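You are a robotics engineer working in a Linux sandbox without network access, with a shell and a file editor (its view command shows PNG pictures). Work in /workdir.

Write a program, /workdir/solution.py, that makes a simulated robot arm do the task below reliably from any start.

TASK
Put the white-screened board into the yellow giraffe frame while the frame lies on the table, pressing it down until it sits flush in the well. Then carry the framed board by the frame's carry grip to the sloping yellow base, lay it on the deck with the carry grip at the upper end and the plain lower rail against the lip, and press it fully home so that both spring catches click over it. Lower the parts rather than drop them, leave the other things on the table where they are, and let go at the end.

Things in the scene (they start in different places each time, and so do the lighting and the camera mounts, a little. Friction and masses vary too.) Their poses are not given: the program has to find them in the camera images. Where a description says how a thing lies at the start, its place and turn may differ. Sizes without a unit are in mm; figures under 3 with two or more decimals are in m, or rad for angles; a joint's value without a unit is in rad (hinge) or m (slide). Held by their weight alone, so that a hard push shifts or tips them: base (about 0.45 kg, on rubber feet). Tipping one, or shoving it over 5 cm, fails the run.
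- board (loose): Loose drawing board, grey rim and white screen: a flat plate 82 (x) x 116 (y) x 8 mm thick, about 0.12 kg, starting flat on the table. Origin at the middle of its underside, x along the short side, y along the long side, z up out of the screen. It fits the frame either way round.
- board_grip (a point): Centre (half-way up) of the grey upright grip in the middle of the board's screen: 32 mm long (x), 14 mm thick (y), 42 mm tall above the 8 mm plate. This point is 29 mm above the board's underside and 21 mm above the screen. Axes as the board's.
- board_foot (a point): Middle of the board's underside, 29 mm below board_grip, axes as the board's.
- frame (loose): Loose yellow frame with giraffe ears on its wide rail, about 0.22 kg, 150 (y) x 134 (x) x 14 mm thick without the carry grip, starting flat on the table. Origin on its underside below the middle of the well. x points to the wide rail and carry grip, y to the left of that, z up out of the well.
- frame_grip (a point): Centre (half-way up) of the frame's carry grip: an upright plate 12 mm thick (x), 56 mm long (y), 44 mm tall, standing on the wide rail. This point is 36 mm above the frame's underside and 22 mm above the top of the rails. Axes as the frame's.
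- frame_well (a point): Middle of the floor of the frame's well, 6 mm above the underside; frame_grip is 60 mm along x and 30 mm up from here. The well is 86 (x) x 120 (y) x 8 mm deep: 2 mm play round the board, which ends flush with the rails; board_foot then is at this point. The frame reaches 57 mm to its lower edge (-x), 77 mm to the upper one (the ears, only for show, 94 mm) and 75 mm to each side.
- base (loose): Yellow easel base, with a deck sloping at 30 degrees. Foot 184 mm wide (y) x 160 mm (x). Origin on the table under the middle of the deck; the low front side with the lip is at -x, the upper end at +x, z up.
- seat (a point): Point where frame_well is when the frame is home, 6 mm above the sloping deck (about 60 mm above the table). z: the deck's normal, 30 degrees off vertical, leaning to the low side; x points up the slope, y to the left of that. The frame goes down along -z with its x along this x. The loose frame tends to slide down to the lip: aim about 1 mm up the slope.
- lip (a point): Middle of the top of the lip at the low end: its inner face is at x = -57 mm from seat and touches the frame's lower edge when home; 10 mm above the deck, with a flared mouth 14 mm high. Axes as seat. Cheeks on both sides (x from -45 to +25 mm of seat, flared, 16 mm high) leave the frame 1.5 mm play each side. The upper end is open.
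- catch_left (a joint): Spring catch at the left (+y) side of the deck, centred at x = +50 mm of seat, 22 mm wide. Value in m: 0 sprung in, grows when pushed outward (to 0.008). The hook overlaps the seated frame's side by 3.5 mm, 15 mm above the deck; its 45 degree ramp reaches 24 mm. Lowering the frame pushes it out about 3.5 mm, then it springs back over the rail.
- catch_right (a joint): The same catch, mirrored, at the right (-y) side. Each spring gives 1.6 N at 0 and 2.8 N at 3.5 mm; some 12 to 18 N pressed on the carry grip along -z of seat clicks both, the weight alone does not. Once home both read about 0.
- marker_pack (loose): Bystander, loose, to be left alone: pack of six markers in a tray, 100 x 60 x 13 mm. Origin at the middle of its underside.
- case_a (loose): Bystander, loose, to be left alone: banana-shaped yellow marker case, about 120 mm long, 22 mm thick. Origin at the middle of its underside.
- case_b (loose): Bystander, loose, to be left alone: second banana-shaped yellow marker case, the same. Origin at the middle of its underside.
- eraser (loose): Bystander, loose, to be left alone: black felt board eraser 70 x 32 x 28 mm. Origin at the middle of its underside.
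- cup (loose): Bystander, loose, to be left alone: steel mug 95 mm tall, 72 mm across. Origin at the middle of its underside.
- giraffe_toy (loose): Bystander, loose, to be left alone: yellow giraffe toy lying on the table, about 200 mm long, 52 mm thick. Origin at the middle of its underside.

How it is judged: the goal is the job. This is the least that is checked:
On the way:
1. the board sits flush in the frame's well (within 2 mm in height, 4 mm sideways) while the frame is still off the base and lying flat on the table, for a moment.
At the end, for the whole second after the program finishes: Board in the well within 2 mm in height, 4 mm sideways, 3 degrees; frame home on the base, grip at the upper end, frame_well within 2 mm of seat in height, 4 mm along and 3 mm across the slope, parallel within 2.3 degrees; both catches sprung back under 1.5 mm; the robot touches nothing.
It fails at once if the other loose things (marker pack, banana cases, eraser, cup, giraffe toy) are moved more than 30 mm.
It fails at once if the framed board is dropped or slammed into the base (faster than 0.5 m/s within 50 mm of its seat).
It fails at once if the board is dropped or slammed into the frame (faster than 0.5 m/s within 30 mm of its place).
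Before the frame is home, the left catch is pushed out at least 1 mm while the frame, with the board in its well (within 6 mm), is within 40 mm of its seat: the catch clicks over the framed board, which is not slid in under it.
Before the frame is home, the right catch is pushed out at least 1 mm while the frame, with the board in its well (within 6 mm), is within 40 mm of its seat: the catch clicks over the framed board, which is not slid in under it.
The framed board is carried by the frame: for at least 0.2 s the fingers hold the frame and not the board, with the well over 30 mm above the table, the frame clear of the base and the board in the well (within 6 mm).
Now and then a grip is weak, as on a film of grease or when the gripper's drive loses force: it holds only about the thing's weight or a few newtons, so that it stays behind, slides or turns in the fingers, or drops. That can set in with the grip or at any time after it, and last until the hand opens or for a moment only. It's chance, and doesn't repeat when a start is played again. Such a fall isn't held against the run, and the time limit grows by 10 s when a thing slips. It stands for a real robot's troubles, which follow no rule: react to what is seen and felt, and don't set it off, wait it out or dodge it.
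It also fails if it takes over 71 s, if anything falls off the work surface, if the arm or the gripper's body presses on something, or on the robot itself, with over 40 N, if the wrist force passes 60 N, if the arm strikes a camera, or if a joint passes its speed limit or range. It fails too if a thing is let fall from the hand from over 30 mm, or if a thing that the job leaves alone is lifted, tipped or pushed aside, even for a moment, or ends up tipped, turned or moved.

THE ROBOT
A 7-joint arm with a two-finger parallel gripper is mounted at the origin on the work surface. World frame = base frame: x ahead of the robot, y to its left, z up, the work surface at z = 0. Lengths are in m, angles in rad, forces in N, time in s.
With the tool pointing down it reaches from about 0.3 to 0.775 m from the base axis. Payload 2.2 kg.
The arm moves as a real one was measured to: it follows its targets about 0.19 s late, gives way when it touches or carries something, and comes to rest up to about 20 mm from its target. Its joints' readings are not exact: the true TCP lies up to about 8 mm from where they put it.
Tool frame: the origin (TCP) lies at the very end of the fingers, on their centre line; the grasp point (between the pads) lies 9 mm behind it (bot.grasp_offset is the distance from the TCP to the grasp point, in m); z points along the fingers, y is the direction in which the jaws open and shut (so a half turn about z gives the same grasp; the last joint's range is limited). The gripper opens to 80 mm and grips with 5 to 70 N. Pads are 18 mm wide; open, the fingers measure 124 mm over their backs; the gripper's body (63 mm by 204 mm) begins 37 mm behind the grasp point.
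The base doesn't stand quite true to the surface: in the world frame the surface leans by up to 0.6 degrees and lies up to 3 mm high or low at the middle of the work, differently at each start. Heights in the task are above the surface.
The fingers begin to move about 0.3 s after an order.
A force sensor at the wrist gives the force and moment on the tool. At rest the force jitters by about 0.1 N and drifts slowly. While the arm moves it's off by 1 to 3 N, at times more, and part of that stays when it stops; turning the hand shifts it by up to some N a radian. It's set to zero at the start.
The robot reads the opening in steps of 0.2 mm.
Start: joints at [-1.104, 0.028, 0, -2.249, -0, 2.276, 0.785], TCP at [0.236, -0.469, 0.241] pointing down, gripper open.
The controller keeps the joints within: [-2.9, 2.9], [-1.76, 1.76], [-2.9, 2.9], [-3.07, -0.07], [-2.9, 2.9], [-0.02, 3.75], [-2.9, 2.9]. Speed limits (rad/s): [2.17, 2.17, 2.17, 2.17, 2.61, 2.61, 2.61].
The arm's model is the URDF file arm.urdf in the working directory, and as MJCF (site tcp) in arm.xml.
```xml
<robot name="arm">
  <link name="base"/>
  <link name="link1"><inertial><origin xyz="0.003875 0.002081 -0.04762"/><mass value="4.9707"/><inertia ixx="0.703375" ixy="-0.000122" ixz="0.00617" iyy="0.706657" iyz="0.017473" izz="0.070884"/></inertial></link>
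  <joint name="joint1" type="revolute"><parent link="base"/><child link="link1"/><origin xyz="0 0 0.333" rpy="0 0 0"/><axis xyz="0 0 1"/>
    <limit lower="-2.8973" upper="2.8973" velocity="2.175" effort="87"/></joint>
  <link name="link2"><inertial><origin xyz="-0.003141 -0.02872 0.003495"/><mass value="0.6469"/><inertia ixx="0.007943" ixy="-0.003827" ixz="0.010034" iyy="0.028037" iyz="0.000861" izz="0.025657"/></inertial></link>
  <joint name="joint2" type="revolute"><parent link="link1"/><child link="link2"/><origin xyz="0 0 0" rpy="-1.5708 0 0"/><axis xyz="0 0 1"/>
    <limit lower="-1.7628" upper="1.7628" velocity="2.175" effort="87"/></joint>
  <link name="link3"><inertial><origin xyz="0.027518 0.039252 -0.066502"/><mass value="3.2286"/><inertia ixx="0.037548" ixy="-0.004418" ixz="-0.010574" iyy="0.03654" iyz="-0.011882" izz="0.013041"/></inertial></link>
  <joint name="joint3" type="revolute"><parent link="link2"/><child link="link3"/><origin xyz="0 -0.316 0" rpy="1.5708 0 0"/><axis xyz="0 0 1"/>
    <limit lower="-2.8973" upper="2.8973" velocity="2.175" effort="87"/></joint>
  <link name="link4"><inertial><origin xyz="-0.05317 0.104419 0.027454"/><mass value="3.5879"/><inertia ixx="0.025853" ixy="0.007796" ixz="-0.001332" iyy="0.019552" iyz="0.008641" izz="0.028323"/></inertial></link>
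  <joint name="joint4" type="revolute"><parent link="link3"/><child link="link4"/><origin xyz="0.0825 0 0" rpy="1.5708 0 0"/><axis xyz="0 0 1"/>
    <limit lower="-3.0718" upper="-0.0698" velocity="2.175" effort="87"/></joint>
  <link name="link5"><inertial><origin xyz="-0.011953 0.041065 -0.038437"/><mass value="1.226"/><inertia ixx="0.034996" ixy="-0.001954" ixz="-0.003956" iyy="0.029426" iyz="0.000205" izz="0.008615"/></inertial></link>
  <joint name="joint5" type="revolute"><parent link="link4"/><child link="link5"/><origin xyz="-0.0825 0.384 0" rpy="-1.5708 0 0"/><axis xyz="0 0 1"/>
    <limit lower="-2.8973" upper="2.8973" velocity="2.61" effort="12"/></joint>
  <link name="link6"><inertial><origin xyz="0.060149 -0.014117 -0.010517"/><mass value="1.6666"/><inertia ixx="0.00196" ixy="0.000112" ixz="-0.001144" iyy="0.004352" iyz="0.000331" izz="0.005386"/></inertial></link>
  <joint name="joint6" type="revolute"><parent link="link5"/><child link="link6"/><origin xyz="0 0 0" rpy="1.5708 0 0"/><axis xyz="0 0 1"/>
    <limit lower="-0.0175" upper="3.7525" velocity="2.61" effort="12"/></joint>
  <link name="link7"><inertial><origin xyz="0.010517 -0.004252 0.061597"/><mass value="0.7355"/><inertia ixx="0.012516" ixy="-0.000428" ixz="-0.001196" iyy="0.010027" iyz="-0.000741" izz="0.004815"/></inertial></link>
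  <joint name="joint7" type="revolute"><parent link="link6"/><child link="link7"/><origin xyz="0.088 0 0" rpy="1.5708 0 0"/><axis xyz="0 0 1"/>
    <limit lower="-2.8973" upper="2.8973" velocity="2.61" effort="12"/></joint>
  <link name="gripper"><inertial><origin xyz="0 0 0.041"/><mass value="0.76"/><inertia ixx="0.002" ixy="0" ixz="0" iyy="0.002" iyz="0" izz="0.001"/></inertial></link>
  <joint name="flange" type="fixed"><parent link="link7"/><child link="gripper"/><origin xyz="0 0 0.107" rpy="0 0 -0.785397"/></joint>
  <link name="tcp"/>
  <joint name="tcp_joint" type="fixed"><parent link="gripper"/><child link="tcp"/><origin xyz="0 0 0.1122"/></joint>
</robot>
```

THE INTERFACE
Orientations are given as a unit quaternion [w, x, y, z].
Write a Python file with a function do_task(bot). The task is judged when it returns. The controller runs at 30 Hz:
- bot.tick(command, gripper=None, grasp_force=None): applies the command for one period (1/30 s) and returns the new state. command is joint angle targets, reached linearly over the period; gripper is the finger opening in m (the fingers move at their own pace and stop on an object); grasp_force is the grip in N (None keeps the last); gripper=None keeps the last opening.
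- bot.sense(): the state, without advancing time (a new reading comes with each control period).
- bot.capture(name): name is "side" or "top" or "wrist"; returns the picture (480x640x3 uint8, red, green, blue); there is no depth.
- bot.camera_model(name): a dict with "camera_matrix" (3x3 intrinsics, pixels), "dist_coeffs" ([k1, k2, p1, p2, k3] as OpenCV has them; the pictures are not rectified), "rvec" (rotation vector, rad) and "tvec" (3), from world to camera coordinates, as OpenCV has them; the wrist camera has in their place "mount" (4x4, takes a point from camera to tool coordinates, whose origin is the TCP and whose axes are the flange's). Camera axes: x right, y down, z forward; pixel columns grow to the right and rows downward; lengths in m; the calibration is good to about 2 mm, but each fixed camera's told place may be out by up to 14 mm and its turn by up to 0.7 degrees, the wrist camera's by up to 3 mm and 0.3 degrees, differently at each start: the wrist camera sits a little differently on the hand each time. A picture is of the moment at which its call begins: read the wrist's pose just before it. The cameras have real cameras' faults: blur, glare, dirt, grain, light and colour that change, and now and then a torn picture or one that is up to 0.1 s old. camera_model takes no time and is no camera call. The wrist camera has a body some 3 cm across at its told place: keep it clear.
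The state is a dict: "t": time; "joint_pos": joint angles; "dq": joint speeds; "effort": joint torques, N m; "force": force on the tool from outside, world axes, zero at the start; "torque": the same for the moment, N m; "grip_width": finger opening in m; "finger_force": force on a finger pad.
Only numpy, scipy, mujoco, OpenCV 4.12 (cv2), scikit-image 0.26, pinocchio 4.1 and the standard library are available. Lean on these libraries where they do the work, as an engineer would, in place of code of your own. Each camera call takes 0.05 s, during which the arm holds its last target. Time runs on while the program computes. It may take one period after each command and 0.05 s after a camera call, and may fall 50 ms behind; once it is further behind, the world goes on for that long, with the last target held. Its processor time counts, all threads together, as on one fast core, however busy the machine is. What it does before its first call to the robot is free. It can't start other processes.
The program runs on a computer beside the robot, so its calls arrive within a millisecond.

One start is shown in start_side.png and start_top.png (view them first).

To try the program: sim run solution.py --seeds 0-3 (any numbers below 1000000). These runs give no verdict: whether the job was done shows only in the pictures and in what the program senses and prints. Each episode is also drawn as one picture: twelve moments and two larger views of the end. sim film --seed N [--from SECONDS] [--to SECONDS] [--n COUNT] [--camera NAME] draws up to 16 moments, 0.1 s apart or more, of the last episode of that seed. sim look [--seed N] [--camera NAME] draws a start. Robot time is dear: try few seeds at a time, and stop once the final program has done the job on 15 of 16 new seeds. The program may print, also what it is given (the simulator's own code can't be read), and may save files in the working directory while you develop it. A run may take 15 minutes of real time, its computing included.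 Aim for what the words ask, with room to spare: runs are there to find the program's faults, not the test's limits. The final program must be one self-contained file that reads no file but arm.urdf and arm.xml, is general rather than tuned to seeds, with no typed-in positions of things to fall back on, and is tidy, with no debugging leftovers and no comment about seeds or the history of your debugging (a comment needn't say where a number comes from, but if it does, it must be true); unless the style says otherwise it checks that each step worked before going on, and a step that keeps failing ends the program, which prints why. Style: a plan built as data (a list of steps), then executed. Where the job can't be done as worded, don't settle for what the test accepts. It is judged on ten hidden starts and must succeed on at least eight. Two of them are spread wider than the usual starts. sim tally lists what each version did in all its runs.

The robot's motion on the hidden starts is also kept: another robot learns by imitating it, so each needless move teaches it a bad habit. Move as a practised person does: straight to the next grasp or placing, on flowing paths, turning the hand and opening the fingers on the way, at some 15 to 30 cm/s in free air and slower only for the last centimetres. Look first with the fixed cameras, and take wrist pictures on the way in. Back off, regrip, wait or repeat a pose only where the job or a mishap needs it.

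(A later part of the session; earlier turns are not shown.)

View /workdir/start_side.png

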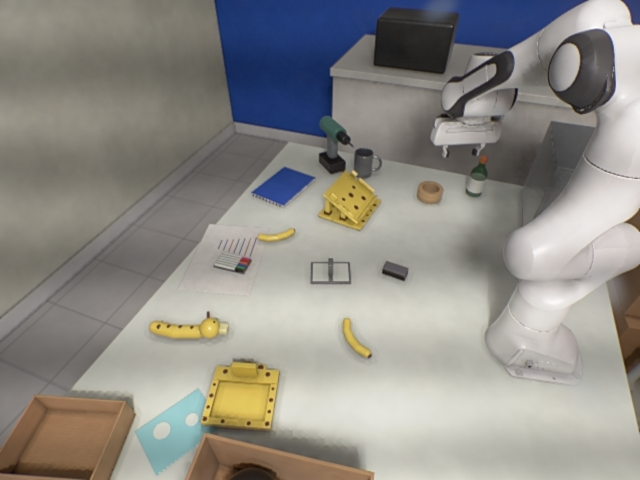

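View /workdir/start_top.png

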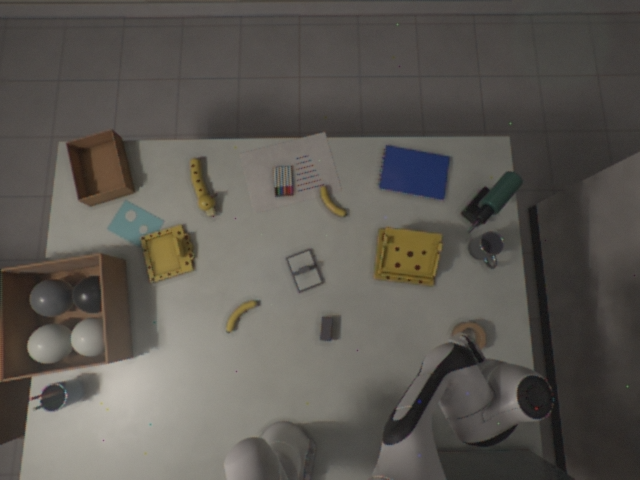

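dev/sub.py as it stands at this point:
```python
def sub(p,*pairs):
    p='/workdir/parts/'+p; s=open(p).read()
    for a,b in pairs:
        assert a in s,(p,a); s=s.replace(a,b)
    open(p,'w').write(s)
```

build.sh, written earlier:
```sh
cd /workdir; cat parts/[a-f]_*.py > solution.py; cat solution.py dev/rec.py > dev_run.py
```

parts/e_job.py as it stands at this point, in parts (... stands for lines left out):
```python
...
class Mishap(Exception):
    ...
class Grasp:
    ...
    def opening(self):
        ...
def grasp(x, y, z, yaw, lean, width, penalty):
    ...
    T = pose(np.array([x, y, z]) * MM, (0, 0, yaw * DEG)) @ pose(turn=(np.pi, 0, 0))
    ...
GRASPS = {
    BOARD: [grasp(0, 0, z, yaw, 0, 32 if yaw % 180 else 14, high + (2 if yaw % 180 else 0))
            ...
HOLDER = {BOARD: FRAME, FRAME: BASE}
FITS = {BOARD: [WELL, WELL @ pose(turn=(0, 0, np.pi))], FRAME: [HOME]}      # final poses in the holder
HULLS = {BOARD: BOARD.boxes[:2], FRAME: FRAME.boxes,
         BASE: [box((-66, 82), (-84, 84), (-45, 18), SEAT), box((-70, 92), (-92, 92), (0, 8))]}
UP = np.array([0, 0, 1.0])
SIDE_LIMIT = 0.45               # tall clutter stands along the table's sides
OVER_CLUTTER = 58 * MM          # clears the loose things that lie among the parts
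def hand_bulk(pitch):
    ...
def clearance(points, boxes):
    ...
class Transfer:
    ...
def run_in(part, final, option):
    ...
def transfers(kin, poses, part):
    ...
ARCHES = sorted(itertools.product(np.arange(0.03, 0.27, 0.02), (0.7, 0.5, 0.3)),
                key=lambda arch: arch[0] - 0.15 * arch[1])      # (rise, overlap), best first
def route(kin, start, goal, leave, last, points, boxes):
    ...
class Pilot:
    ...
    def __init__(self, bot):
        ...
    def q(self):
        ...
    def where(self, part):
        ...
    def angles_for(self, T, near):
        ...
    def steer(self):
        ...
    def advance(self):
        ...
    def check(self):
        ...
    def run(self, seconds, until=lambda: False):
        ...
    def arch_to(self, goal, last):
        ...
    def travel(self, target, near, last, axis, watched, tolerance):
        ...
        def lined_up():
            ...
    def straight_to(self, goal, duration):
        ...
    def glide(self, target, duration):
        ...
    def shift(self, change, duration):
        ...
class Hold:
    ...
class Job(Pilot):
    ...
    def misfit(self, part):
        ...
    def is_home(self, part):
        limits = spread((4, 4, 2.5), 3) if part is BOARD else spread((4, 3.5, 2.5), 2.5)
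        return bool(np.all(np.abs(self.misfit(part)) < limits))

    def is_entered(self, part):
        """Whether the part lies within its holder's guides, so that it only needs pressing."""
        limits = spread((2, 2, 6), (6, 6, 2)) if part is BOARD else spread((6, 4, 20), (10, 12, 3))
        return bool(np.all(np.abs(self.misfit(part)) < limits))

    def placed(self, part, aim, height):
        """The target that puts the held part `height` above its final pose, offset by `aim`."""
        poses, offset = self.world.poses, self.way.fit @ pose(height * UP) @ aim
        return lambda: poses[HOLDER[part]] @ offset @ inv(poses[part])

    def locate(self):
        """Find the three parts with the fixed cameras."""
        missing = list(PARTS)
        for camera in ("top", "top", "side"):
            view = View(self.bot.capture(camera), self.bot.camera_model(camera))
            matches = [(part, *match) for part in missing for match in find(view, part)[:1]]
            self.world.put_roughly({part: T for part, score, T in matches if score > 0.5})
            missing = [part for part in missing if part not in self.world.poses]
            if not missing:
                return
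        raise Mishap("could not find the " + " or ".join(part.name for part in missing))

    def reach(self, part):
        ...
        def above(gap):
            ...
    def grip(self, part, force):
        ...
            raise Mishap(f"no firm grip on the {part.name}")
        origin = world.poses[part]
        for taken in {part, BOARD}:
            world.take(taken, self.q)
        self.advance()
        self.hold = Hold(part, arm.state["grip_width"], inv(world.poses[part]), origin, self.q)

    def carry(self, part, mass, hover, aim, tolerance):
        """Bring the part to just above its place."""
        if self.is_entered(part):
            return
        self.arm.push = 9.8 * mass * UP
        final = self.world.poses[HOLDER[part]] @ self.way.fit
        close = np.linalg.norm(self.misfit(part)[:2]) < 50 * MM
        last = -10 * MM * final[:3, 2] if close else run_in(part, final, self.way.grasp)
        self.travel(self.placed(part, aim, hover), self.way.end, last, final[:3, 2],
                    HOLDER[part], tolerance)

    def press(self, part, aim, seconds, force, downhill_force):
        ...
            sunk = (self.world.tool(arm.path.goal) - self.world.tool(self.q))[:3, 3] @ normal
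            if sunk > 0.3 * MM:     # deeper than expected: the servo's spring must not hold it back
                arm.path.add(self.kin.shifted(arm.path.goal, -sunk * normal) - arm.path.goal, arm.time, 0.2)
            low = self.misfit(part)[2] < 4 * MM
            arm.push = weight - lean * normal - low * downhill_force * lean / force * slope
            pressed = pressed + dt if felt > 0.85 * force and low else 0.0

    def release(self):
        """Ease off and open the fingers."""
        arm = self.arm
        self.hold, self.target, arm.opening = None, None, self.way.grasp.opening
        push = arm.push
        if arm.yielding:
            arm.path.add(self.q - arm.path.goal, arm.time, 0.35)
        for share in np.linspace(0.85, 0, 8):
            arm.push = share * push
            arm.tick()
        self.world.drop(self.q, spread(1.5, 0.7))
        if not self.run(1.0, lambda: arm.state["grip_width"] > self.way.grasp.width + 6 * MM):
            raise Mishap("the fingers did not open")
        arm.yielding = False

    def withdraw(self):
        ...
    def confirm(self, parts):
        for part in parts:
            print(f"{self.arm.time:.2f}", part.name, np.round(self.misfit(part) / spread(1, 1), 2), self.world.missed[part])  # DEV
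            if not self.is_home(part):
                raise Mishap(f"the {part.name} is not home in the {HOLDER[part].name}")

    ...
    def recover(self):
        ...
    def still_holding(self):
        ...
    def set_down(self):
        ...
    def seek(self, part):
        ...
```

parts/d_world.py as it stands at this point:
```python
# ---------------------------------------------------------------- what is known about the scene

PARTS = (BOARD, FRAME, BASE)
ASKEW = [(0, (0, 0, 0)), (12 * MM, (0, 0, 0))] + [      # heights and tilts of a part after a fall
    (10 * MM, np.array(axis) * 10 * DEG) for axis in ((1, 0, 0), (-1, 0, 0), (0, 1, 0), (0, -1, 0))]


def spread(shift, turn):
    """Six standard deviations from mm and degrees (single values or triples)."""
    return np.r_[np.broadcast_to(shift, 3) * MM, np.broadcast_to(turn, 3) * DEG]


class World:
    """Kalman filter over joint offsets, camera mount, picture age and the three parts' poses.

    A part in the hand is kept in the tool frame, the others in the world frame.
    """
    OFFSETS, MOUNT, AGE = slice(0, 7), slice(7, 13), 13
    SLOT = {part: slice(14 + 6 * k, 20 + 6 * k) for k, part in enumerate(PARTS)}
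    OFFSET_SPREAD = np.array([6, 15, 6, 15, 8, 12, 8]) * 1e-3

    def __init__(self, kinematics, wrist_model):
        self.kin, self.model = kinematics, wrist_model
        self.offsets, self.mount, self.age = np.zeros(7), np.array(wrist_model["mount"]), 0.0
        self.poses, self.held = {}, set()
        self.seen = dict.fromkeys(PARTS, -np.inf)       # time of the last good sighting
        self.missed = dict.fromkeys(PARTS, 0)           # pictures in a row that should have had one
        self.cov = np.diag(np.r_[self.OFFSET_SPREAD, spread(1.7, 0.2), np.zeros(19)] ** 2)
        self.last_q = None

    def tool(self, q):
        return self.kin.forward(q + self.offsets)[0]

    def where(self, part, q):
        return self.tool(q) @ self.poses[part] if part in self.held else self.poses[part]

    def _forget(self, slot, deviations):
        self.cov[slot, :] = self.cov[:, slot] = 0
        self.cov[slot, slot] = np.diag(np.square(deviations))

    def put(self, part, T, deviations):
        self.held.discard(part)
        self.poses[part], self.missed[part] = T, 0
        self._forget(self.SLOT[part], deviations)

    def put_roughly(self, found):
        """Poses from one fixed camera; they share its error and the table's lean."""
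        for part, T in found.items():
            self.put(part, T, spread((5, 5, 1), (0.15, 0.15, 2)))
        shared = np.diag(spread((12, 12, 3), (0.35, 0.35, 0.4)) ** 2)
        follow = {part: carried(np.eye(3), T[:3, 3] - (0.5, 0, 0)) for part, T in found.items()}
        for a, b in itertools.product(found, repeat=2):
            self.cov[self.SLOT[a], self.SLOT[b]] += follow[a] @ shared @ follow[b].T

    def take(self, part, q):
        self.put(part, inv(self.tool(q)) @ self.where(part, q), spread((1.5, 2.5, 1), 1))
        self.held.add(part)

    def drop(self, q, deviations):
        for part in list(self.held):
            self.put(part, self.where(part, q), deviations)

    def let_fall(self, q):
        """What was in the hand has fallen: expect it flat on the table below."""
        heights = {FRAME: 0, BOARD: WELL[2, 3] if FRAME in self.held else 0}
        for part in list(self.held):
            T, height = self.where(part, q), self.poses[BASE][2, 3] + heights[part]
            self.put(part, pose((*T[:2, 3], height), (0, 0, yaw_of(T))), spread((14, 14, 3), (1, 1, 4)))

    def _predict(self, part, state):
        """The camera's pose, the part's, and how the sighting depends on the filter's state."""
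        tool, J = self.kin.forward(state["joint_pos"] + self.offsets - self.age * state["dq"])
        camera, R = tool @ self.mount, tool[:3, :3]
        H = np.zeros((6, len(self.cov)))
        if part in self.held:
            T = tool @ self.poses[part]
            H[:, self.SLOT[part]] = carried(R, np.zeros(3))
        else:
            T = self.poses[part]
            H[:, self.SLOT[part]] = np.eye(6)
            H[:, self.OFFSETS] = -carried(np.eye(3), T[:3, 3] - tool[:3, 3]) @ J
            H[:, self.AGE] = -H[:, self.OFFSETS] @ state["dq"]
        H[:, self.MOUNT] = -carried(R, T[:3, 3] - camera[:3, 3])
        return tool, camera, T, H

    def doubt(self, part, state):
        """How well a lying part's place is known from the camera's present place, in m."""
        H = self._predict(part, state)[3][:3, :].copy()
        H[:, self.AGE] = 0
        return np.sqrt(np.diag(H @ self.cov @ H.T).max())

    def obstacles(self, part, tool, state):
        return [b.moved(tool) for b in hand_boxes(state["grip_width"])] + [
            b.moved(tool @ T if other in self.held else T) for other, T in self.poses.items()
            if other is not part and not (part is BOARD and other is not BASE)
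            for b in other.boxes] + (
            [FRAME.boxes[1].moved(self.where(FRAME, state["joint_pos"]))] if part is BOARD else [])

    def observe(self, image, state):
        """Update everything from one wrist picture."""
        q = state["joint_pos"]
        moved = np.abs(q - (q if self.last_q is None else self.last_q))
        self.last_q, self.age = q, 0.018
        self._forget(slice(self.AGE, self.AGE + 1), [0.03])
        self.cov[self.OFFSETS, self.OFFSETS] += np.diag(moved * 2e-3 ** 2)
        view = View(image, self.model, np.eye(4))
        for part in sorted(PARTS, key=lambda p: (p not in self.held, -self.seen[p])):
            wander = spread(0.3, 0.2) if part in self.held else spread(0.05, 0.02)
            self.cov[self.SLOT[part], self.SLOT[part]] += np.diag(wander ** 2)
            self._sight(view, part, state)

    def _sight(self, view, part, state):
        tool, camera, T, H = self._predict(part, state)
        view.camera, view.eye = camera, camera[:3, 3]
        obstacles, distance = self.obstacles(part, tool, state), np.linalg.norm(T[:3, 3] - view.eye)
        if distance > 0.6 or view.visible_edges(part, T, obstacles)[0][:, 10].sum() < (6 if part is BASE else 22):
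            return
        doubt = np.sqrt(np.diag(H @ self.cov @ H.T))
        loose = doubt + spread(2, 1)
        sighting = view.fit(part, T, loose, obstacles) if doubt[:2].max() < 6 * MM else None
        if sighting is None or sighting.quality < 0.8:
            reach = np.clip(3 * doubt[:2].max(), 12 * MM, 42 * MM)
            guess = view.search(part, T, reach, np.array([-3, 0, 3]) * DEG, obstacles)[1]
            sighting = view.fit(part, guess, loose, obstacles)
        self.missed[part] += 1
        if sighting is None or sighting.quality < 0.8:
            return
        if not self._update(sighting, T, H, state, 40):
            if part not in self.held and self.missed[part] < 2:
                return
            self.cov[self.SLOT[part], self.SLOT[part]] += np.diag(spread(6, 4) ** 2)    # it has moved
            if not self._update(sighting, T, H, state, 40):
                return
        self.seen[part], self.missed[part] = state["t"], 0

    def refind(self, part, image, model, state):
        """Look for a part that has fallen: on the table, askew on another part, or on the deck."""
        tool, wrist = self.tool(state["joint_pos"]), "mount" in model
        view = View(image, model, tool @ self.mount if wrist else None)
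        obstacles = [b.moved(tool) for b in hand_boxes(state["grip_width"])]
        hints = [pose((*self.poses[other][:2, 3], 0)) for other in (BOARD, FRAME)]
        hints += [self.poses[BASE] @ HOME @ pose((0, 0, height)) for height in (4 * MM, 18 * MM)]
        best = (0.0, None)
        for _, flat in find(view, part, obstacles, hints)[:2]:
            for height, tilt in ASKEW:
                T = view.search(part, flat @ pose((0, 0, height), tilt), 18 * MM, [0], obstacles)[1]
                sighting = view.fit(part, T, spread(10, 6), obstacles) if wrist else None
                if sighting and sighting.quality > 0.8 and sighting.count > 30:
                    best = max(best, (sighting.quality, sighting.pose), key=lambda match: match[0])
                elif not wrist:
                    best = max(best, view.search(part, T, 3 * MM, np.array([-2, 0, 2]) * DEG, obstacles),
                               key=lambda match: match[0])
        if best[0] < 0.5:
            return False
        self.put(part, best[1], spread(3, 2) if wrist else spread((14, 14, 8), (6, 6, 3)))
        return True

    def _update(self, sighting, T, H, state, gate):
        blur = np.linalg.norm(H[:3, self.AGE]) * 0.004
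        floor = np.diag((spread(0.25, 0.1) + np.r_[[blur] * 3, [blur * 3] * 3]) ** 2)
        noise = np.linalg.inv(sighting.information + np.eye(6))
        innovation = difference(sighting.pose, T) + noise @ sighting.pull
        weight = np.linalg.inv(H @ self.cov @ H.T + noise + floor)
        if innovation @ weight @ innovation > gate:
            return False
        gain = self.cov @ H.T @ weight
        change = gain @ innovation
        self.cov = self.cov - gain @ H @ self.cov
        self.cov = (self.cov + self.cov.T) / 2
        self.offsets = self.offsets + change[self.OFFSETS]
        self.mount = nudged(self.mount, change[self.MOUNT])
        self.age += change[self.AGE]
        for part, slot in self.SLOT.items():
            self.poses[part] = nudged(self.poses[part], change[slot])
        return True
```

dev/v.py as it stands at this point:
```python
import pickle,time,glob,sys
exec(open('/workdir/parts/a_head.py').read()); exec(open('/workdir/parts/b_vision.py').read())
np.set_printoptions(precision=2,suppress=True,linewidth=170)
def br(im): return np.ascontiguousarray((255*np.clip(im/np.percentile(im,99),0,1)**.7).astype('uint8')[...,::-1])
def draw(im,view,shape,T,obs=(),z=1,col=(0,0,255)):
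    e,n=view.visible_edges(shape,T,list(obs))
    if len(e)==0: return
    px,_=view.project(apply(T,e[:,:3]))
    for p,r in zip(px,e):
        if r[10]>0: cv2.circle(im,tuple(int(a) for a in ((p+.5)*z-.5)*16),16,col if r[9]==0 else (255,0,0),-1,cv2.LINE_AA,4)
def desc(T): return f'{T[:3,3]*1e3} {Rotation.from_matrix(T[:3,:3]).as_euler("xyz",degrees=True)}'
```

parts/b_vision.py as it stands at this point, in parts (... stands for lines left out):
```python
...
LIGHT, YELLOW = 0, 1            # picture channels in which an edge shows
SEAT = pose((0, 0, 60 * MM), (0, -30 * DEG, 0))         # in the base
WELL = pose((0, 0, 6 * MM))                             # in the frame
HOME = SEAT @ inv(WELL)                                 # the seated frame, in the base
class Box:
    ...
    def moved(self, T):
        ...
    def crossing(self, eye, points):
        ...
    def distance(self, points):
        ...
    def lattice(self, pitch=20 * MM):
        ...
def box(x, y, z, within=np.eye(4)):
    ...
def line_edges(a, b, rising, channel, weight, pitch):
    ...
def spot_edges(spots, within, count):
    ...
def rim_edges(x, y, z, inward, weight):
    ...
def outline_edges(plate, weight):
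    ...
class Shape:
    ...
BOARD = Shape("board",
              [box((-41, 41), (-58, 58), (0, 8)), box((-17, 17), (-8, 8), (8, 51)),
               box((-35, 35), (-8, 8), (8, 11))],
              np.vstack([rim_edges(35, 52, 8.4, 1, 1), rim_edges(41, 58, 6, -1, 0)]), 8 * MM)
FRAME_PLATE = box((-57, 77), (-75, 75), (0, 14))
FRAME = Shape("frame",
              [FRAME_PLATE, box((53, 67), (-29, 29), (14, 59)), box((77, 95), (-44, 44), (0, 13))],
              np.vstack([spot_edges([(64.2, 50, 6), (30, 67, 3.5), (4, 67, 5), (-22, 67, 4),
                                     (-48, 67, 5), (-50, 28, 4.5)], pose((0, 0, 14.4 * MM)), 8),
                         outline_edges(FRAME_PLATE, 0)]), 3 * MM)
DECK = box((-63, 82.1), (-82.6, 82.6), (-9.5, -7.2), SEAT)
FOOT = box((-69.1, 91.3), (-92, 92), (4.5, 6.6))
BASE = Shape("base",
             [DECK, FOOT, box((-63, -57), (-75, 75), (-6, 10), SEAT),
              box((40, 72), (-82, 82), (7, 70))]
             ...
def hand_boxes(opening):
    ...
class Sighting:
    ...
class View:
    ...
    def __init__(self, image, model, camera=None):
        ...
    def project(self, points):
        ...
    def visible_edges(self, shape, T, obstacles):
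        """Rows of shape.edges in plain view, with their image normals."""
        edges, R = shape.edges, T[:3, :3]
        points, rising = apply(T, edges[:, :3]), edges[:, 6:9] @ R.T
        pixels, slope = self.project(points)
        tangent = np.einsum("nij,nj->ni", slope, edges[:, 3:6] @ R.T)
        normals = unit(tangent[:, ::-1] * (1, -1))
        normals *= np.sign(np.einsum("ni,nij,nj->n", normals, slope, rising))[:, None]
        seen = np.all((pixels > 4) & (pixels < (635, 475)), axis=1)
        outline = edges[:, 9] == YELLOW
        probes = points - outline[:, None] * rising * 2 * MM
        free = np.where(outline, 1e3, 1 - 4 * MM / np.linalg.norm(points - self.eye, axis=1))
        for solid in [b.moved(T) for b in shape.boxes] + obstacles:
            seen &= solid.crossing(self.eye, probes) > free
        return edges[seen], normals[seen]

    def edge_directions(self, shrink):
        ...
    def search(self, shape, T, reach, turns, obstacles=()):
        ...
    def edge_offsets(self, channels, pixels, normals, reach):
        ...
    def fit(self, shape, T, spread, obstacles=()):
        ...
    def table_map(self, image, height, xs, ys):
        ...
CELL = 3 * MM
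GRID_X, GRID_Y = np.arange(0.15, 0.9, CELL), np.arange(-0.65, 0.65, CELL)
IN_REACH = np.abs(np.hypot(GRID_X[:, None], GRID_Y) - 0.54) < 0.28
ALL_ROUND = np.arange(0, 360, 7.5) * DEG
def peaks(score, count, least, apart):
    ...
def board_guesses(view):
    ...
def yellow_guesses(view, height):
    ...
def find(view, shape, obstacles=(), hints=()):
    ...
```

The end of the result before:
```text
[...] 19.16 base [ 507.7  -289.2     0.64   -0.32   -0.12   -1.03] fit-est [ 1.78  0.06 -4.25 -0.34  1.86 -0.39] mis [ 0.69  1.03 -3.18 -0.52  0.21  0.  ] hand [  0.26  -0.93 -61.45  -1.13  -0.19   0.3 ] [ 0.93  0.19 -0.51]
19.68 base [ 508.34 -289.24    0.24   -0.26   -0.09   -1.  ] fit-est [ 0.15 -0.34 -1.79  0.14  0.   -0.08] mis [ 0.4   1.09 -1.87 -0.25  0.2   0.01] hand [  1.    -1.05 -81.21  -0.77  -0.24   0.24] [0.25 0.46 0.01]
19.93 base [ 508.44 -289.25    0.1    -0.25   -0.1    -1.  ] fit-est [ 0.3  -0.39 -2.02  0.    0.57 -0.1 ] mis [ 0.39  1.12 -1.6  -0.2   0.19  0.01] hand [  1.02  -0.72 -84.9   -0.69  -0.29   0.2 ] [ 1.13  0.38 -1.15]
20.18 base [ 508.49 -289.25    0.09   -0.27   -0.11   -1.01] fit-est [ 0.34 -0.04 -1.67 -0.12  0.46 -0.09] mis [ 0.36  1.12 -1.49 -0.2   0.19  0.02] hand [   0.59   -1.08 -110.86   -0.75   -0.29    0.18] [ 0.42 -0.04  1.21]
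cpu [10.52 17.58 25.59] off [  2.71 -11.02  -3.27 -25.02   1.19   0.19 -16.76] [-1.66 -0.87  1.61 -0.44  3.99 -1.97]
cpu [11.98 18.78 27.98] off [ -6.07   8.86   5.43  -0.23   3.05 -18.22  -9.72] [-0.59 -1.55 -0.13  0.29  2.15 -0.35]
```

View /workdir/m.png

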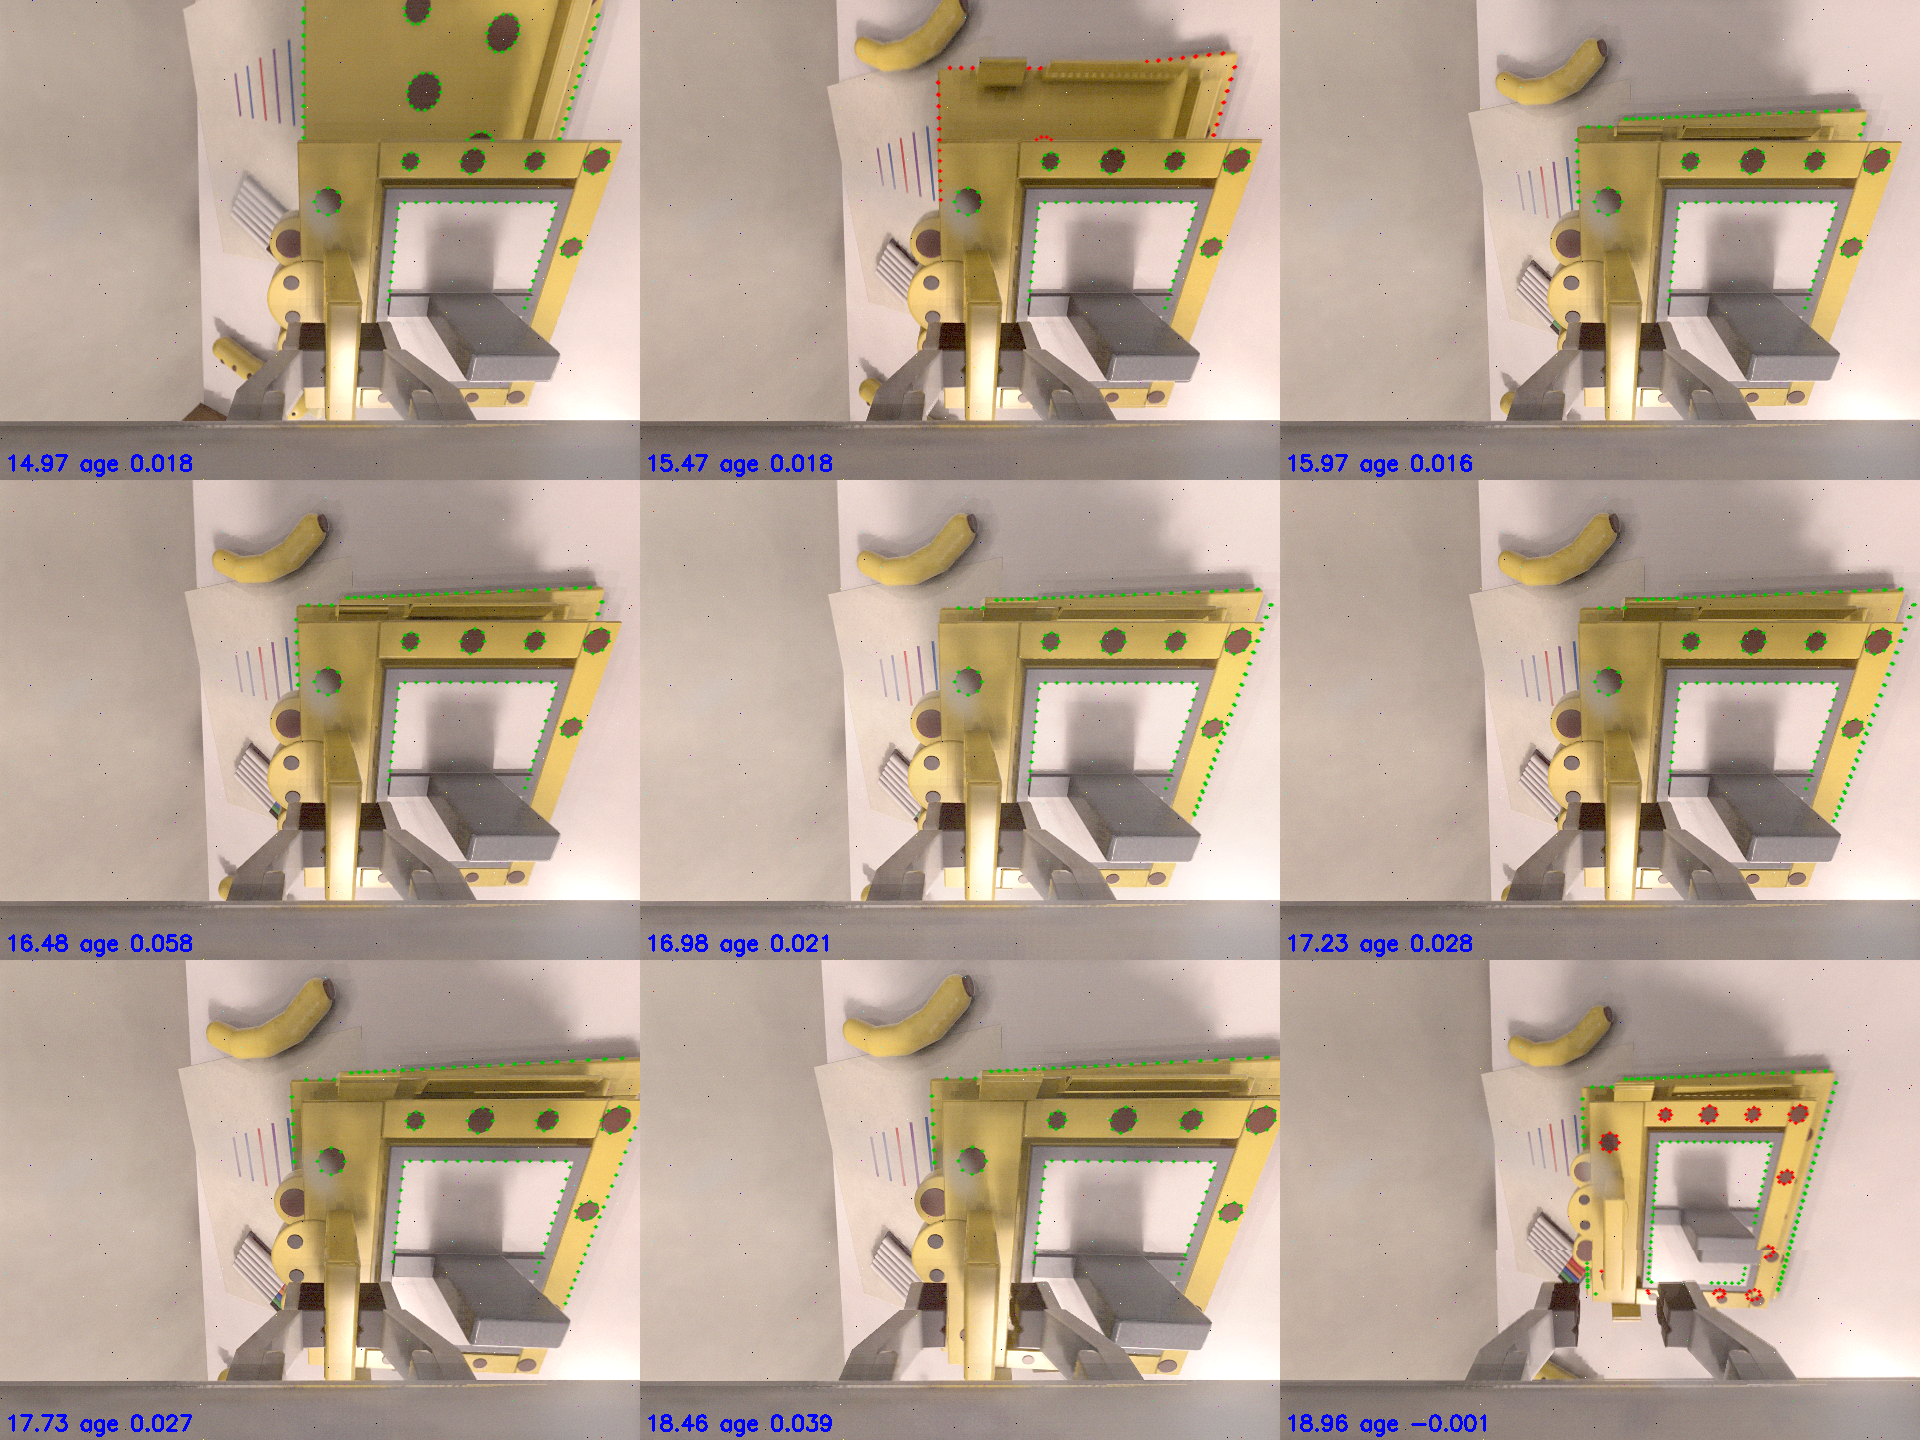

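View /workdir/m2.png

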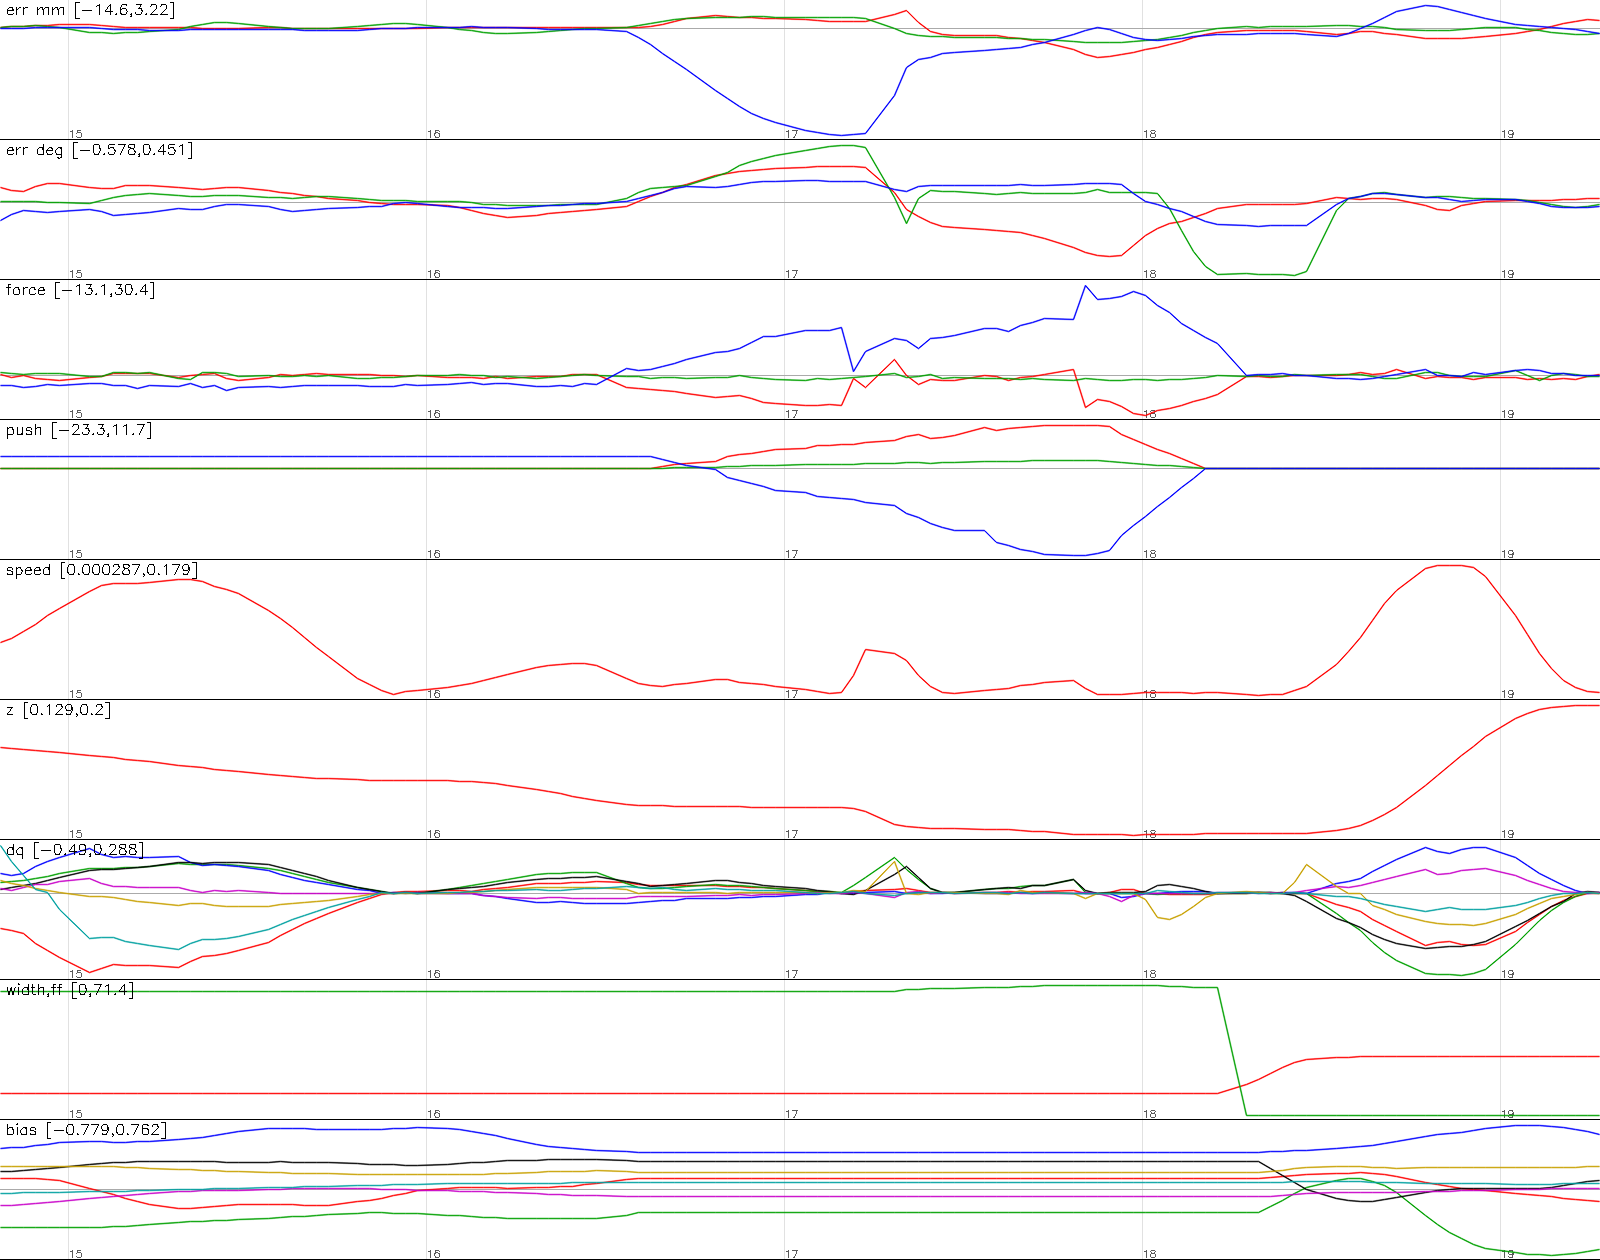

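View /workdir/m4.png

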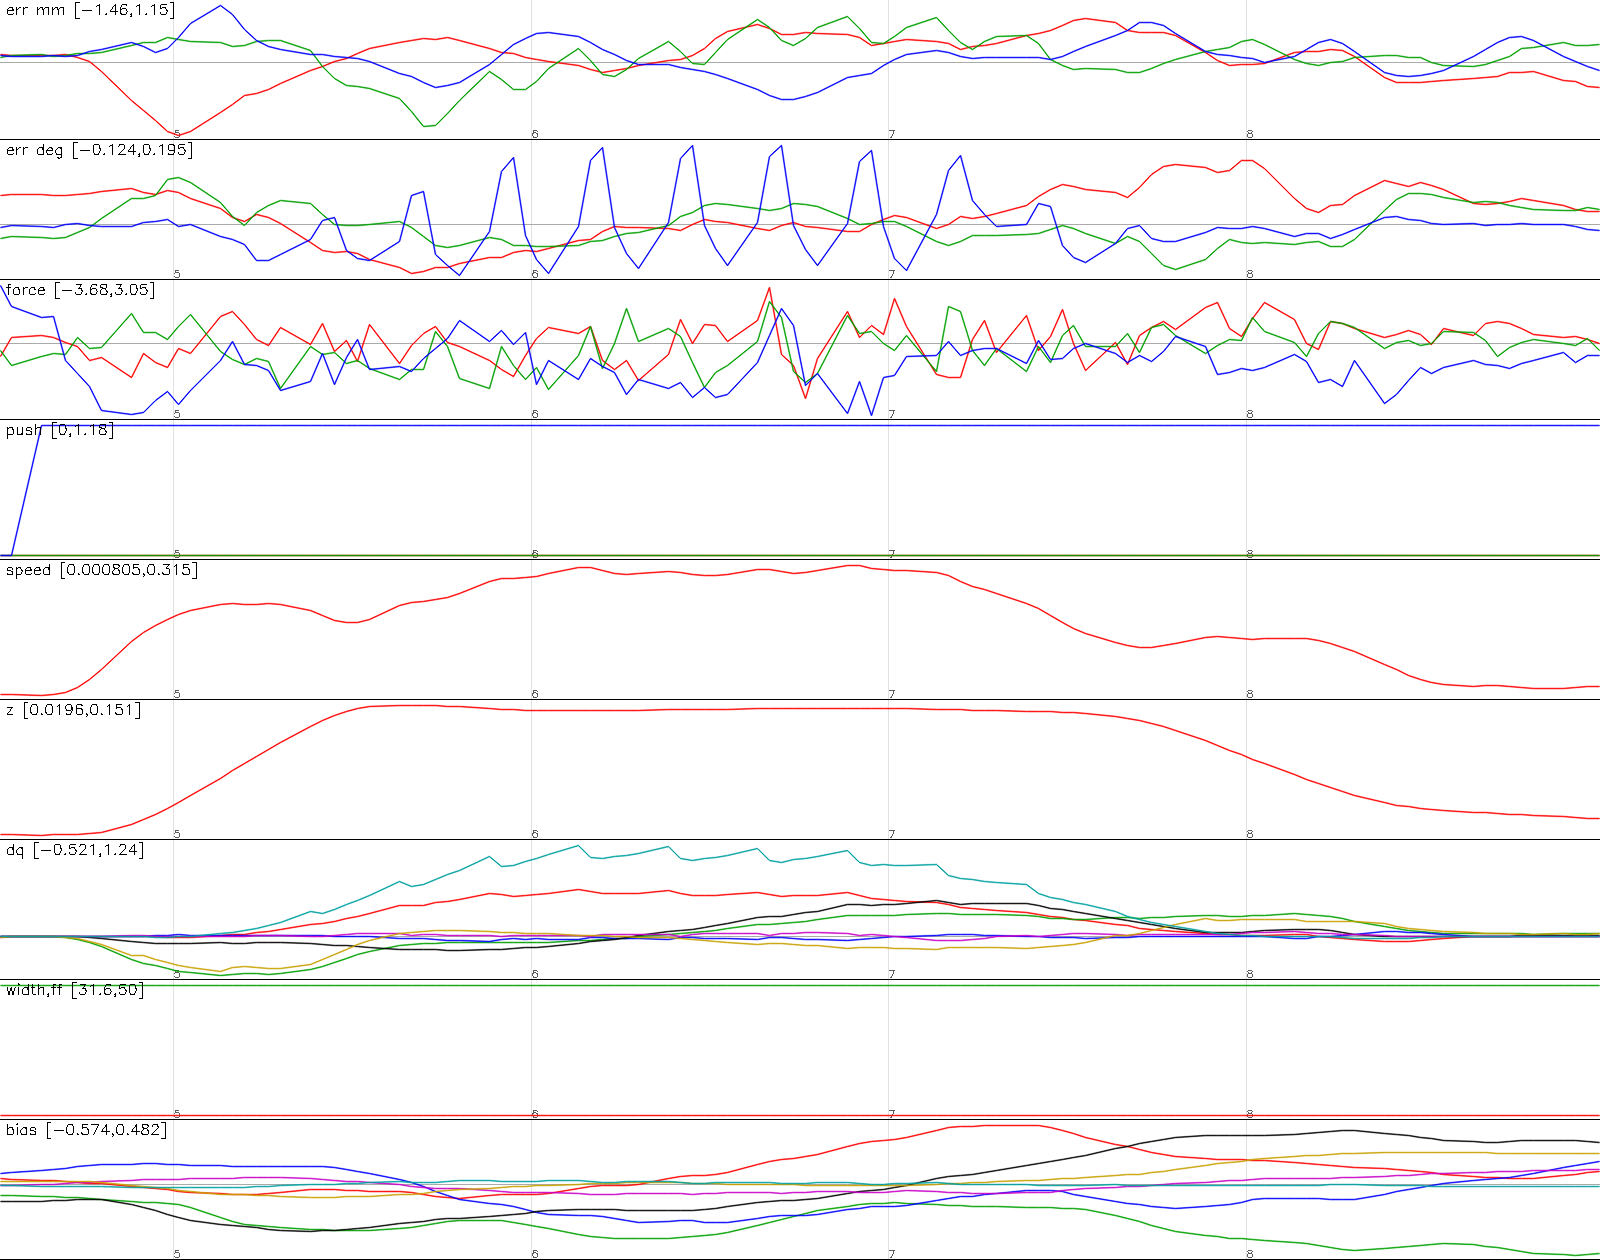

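```bash
cd /workdir; python - <<'E'
import sys,re; sys.path.insert(0,'dev')
from sub import sub
s=open('parts/e_job.py').read()
a=s.index('    def placed(');b=s.index('    def locate')
s=s[:a]+'''    def placed(self, part, offset):
        """The target that puts the held part at `offset` from its final pose."""
        poses, inside = self.world.poses, self.way.fit @ offset
        return lambda: poses[HOLDER[part]] @ inside @ inv(poses[part])

'''+s[b:]
a=s.index('    def carry(');b=s.index('    def release')
s=s[:a]+'''    def carry(self, part, mass, hover, tolerance):
        """Bring the part to `hover`, just above its place."""
        if self.is_entered(part):
            return
        self.arm.push = 9.8 * mass * UP
        final = self.world.poses[HOLDER[part]] @ self.way.fit
        close = np.linalg.norm(self.misfit(part)[:2]) < 50 * MM
        last = -10 * MM * final[:3, 2] if close else run_in(part, final, self.way.grasp)
        self.travel(self.placed(part, hover), self.way.end, last, final[:3, 2], HOLDER[part], tolerance)

    def press(self, part, stops, force, downhill, unjam=None):
        """Lower the part through `stops` (offset, seconds) and lean on it until it is home.

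        A share `downhill` of the force is added down the slope, into the lip, so that the base
        is pressed onto the table rather than along it.  A part that already lies deep in its
        holder goes to `unjam` instead of the first stops.
        """
        arm, world = self.arm, self.world
        slope, _, normal = (world.poses[HOLDER[part]] @ self.way.fit)[:3, :3].T
        weight, free = arm.push, arm.force.copy()
        stops = [unjam, stops[-1]] if unjam and self.misfit(part)[2] < 7 * MM else list(stops)
        lean = lag = pressed = 0.0
        due, deadline = arm.time, arm.time + sum(seconds for _, seconds in stops) + 2.5
        while pressed < 0.2:
            if stops and arm.time >= due and lag < 4 * MM:
                offset, seconds = stops.pop(0)
                self.glide(self.placed(part, offset), seconds)
                due = arm.time + seconds - (0.35 if stops else 0.15)
            before, last = arm.time, not stops and arm.time > due
            if before > deadline:
                raise Mishap(f"the {part.name} did not go home")
            if arm.yielding:
                self.target = None
            self.advance()
            dt, felt, lag = arm.time - before, (arm.force - free) @ normal, -arm.error[:3] @ normal
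            off = self.misfit(part)
            if felt > 3 or last:
                arm.yielding, world.touched = True, HOLDER[part]
            if arm.yielding:
                wanted = force * (1.05 if last else 1.2 if lag > 2 * MM else 0.3)
                lean = np.clip(lean + dt * np.clip(5 * (wanted - felt), -60, 35), 0, force + 8)
            sunk = (world.tool(arm.path.goal) - world.tool(self.q))[:3, 3] @ normal
            if last and sunk > 0.3 * MM:    # deeper than expected: the servo must not hold it back
                arm.path.add(self.kin.shifted(arm.path.goal, -sunk * normal) - arm.path.goal, arm.time, 0.2)
            along = downhill * np.clip(felt, 0, force) if arm.yielding and off[4] < 2 * DEG else 0.0
            arm.push = weight - lean * normal - along * slope
            pressed = pressed + dt if last and felt > 0.85 * force and off[2] < 4 * MM else 0.0

'''+s[b:]
open('parts/e_job.py','w').write(s)
sub('e_job.py',("        arm.yielding = False\n","        arm.yielding, self.world.touched = False, None\n"),
("""        for part in parts:
""","""        if not all(map(self.is_home, parts)):
            self.run(0.6, lambda: all(map(self.is_home, parts)))        # one picture may mislead
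        for part in parts:
"""),
("""        limits = spread((4, 4, 2.5), 3) if part is BOARD else spread((4, 3.5, 2.5), 2.5)
        return bool(np.all(np.abs(self.misfit(part)) < limits))""","""        off = self.misfit(part)
        off[2] = max(off[2], 0)
        return bool(np.all(np.abs(off) < spread((4, 4, 2.2), 2.3)))"""))
sub('d_world.py',("        self.last_q = None\n","        self.touched = None                             # a part that the hand may be shoving\n        self.last_q = None\n"),
("else spread(0.05, 0.02)","else spread(0.05, 0.02)\n            if part is self.touched:\n                wander = spread((2, 1.5, 0.1), (0.03, 0.03, 0.5))"))
sub('b_vision.py',("""        return edges[seen], normals[seen]""","""        if outline.any():       # an outline right beside something in front would be mistaken for it
            for solid in obstacles:
                seen[outline] &= solid.crossing(self.eye, points[outline] + rising[outline] * 4 * MM) > 1
        return edges[seen], normals[seen]"""))
s=open('parts/f_plan.py').read()
a=s.index('CENTRED =');b=s.index('TRIES =')
s=s[:a]+'''def raised(height, uphill=0.0, pitch=0.0):
    """An offset from a final pose, in mm; `pitch` degrees lift the frame's grip end further."""
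    lower_edge = pose((-57 * MM, 0, 0))
    return lower_edge @ pose((uphill * MM, 0, height * MM), (0, -pitch * DEG, 0)) @ inv(lower_edge)


# The frame goes in with its lower edge leading, so that the edge is behind the lip by the time
# the catches resist, and is then swung flat about that edge.
PLAN = [
    Step("find the parts", Job.locate, {}),
    Step("reach for the board", Job.reach, dict(part=BOARD), BOARD),
    Step("grip the board", Job.grip, dict(part=BOARD, force=50), BOARD),
    Step("carry the board to the frame", Job.carry,
         dict(part=BOARD, mass=0.12, hover=raised(15), tolerance=1.4 * MM), BOARD),
    Step("press the board flush", Job.press,
         dict(part=BOARD, stops=[(raised(-0.3), 1.0)], force=7, downhill=0), BOARD),
    Step("let go of the board", Job.release, {}, BOARD),
    Step("reach for the frame", Job.reach, dict(part=FRAME), FRAME),
    Step("check the board", Job.confirm, dict(parts=[BOARD]), FRAME),
    Step("grip the frame", Job.grip, dict(part=FRAME, force=68), FRAME),
    Step("carry the frame to the base", Job.carry,
         dict(part=FRAME, mass=0.34, hover=raised(29, 2.5, 5), tolerance=2.5 * MM), FRAME),
    Step("press the frame home", Job.press,
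         dict(part=FRAME, stops=[(raised(1, 2.5, 5), 1.0), (raised(0, 0.5, -0.2), 0.6)], force=21,
              downhill=0.4, unjam=(raised(0.5, 4), 0.7)), FRAME),
    Step("let go of the frame", Job.release, {}, FRAME),
    Step("withdraw the hand", Job.withdraw, {}, FRAME),
    Step("check the result", Job.confirm, dict(parts=[FRAME, BOARD]), FRAME),
]
'''+s[b:]
open('parts/f_plan.py','w').write(s)
E
sh dev/build.sh; sim run dev_run.py --seeds 4,6,7,8 || sim run dev_run.py --seeds 6-9
```

```text
seed 4: ran (20.59 s, 0.66 s of it while the program computed)
  peaks (forces smoothed over 0.04 s; joint_speed as a share of its limit): {'wrist_N': 20.18, 'joint_speed': 0.75}
  printed:
    0.0 locate; 0.0 reach; 5.4 grip; 6.0 carry; 8.0 press; 9.4 release; 9.8 reach; 11.9 confirm; 11.93 board [-0.89 -0.16 -0.09 -0.05  0.17 -0.  ] 0
    11.9 grip; 12.5 carry; 16.3 press; 17.9 release; 18.3 withdraw; 19.2 confirm; 19.17 frame [-0.16  0.8  -0.05 -0.1   0.28  0.11] 0
    19.17 board [-1.68  2.09  0.3  -0.17 -0.38  0.01] 0
    Done after 19.2 s
    log e7f58
seed 6: ran (23.48 s, 0.63 s of it while the program computed)
  peaks (forces smoothed over 0.04 s; joint_speed as a share of its limit): {'wrist_N': 24.13, 'joint_speed': 0.79}
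  printed:
    0.0 locate; 0.0 reach; 3.1 grip; 3.7 carry; 6.4 press; 7.9 release; 8.3 reach; 10.4 confirm; 10.42 board [ 0.17  0.13 -0.31  0.35  0.07  0.02] 0
    10.4 grip; 11.1 carry; 11.5 s, 'carry the frame to the base': the frame came out of the fingers
    12.7 reach; 13.9 confirm; 13.87 board [ 0.08  0.15  0.03  0.02 -0.27 -0.04] 0
    13.9 grip; 14.4 carry; 19.3 press; 20.9 release; 21.3 withdraw; 22.1 confirm; 22.12 frame [-0.3   0.73  0.52  0.19 -0.17  0.18] 0
    22.12 board [-1.66  2.17  0.58  0.47 -0.63 -0.14] 0
    Done after 22.1 s
    log afcb0
seed 7: ran (22.72 s, 0.61 s of it while the program computed)
  peaks (forces smoothed over 0.04 s; joint_speed as a share of its limit): {'wrist_N': 25.3, 'joint_speed': 0.75}
  printed:
    0.0 locate; 0.0 reach; 2.9 grip; 3.5 carry; 5.9 press; 7.4 release; 7.8 reach; 9.9 confirm; 9.87 board [-0.2   0.05 -0.21 -0.24 -0.08 -0.04] 0
    9.9 grip; 10.5 carry; 11.1 s, 'carry the frame to the base': the frame came out of the fingers
    12.2 reach; 13.4 confirm; 13.43 board [-0.19  0.17 -0.42  0.3   0.05 -0.01] 0
    13.4 grip; 14.0 carry; 18.4 press; 20.1 release; 20.5 withdraw; 21.4 confirm; 21.37 frame [-0.06 -1.04  0.01 -0.12 -0.02 -0.09] 0
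    21.37 board [ 1.62 -2.01  0.68  0.53  0.71  0.1 ] 0
    Done after 21.4 s
    log 3f020
seed 8: ran (20.2 s, 0.67 s of it while the program computed)
  peaks (forces smoothed over 0.04 s; joint_speed as a share of its limit): {'wrist_N': 21.21, 'joint_speed': 1.0}
  printed:
    0.0 locate; 0.0 reach; 5.6 grip; 6.2 carry; 9.4 press; 10.9 release; 11.3 reach; 12.6 confirm; 12.63 board [-0.03 -0.09 -0.29  0.04 -0.16 -0.09] 0
    12.6 grip; 13.2 carry; 15.8 press; 17.4 release; 17.9 withdraw; 18.8 confirm; 18.75 frame [-0.19  0.47 -0.75  0.59  0.28 -0.13] 1
    18.75 board [ 2.02 -2.02  0.01  0.18 -0.03  0.08] 1
    Done after 18.8 s
    log 62705
seed 4 drawn, picture: /workdir/pics/film_30_4.png
seed 6 drawn, picture: /workdir/pics/film_30_6.png
seed 7 drawn, picture: /workdir/pics/film_30_7.png
seed 8 drawn, picture: /workdir/pics/film_30_8.png
4 run
```

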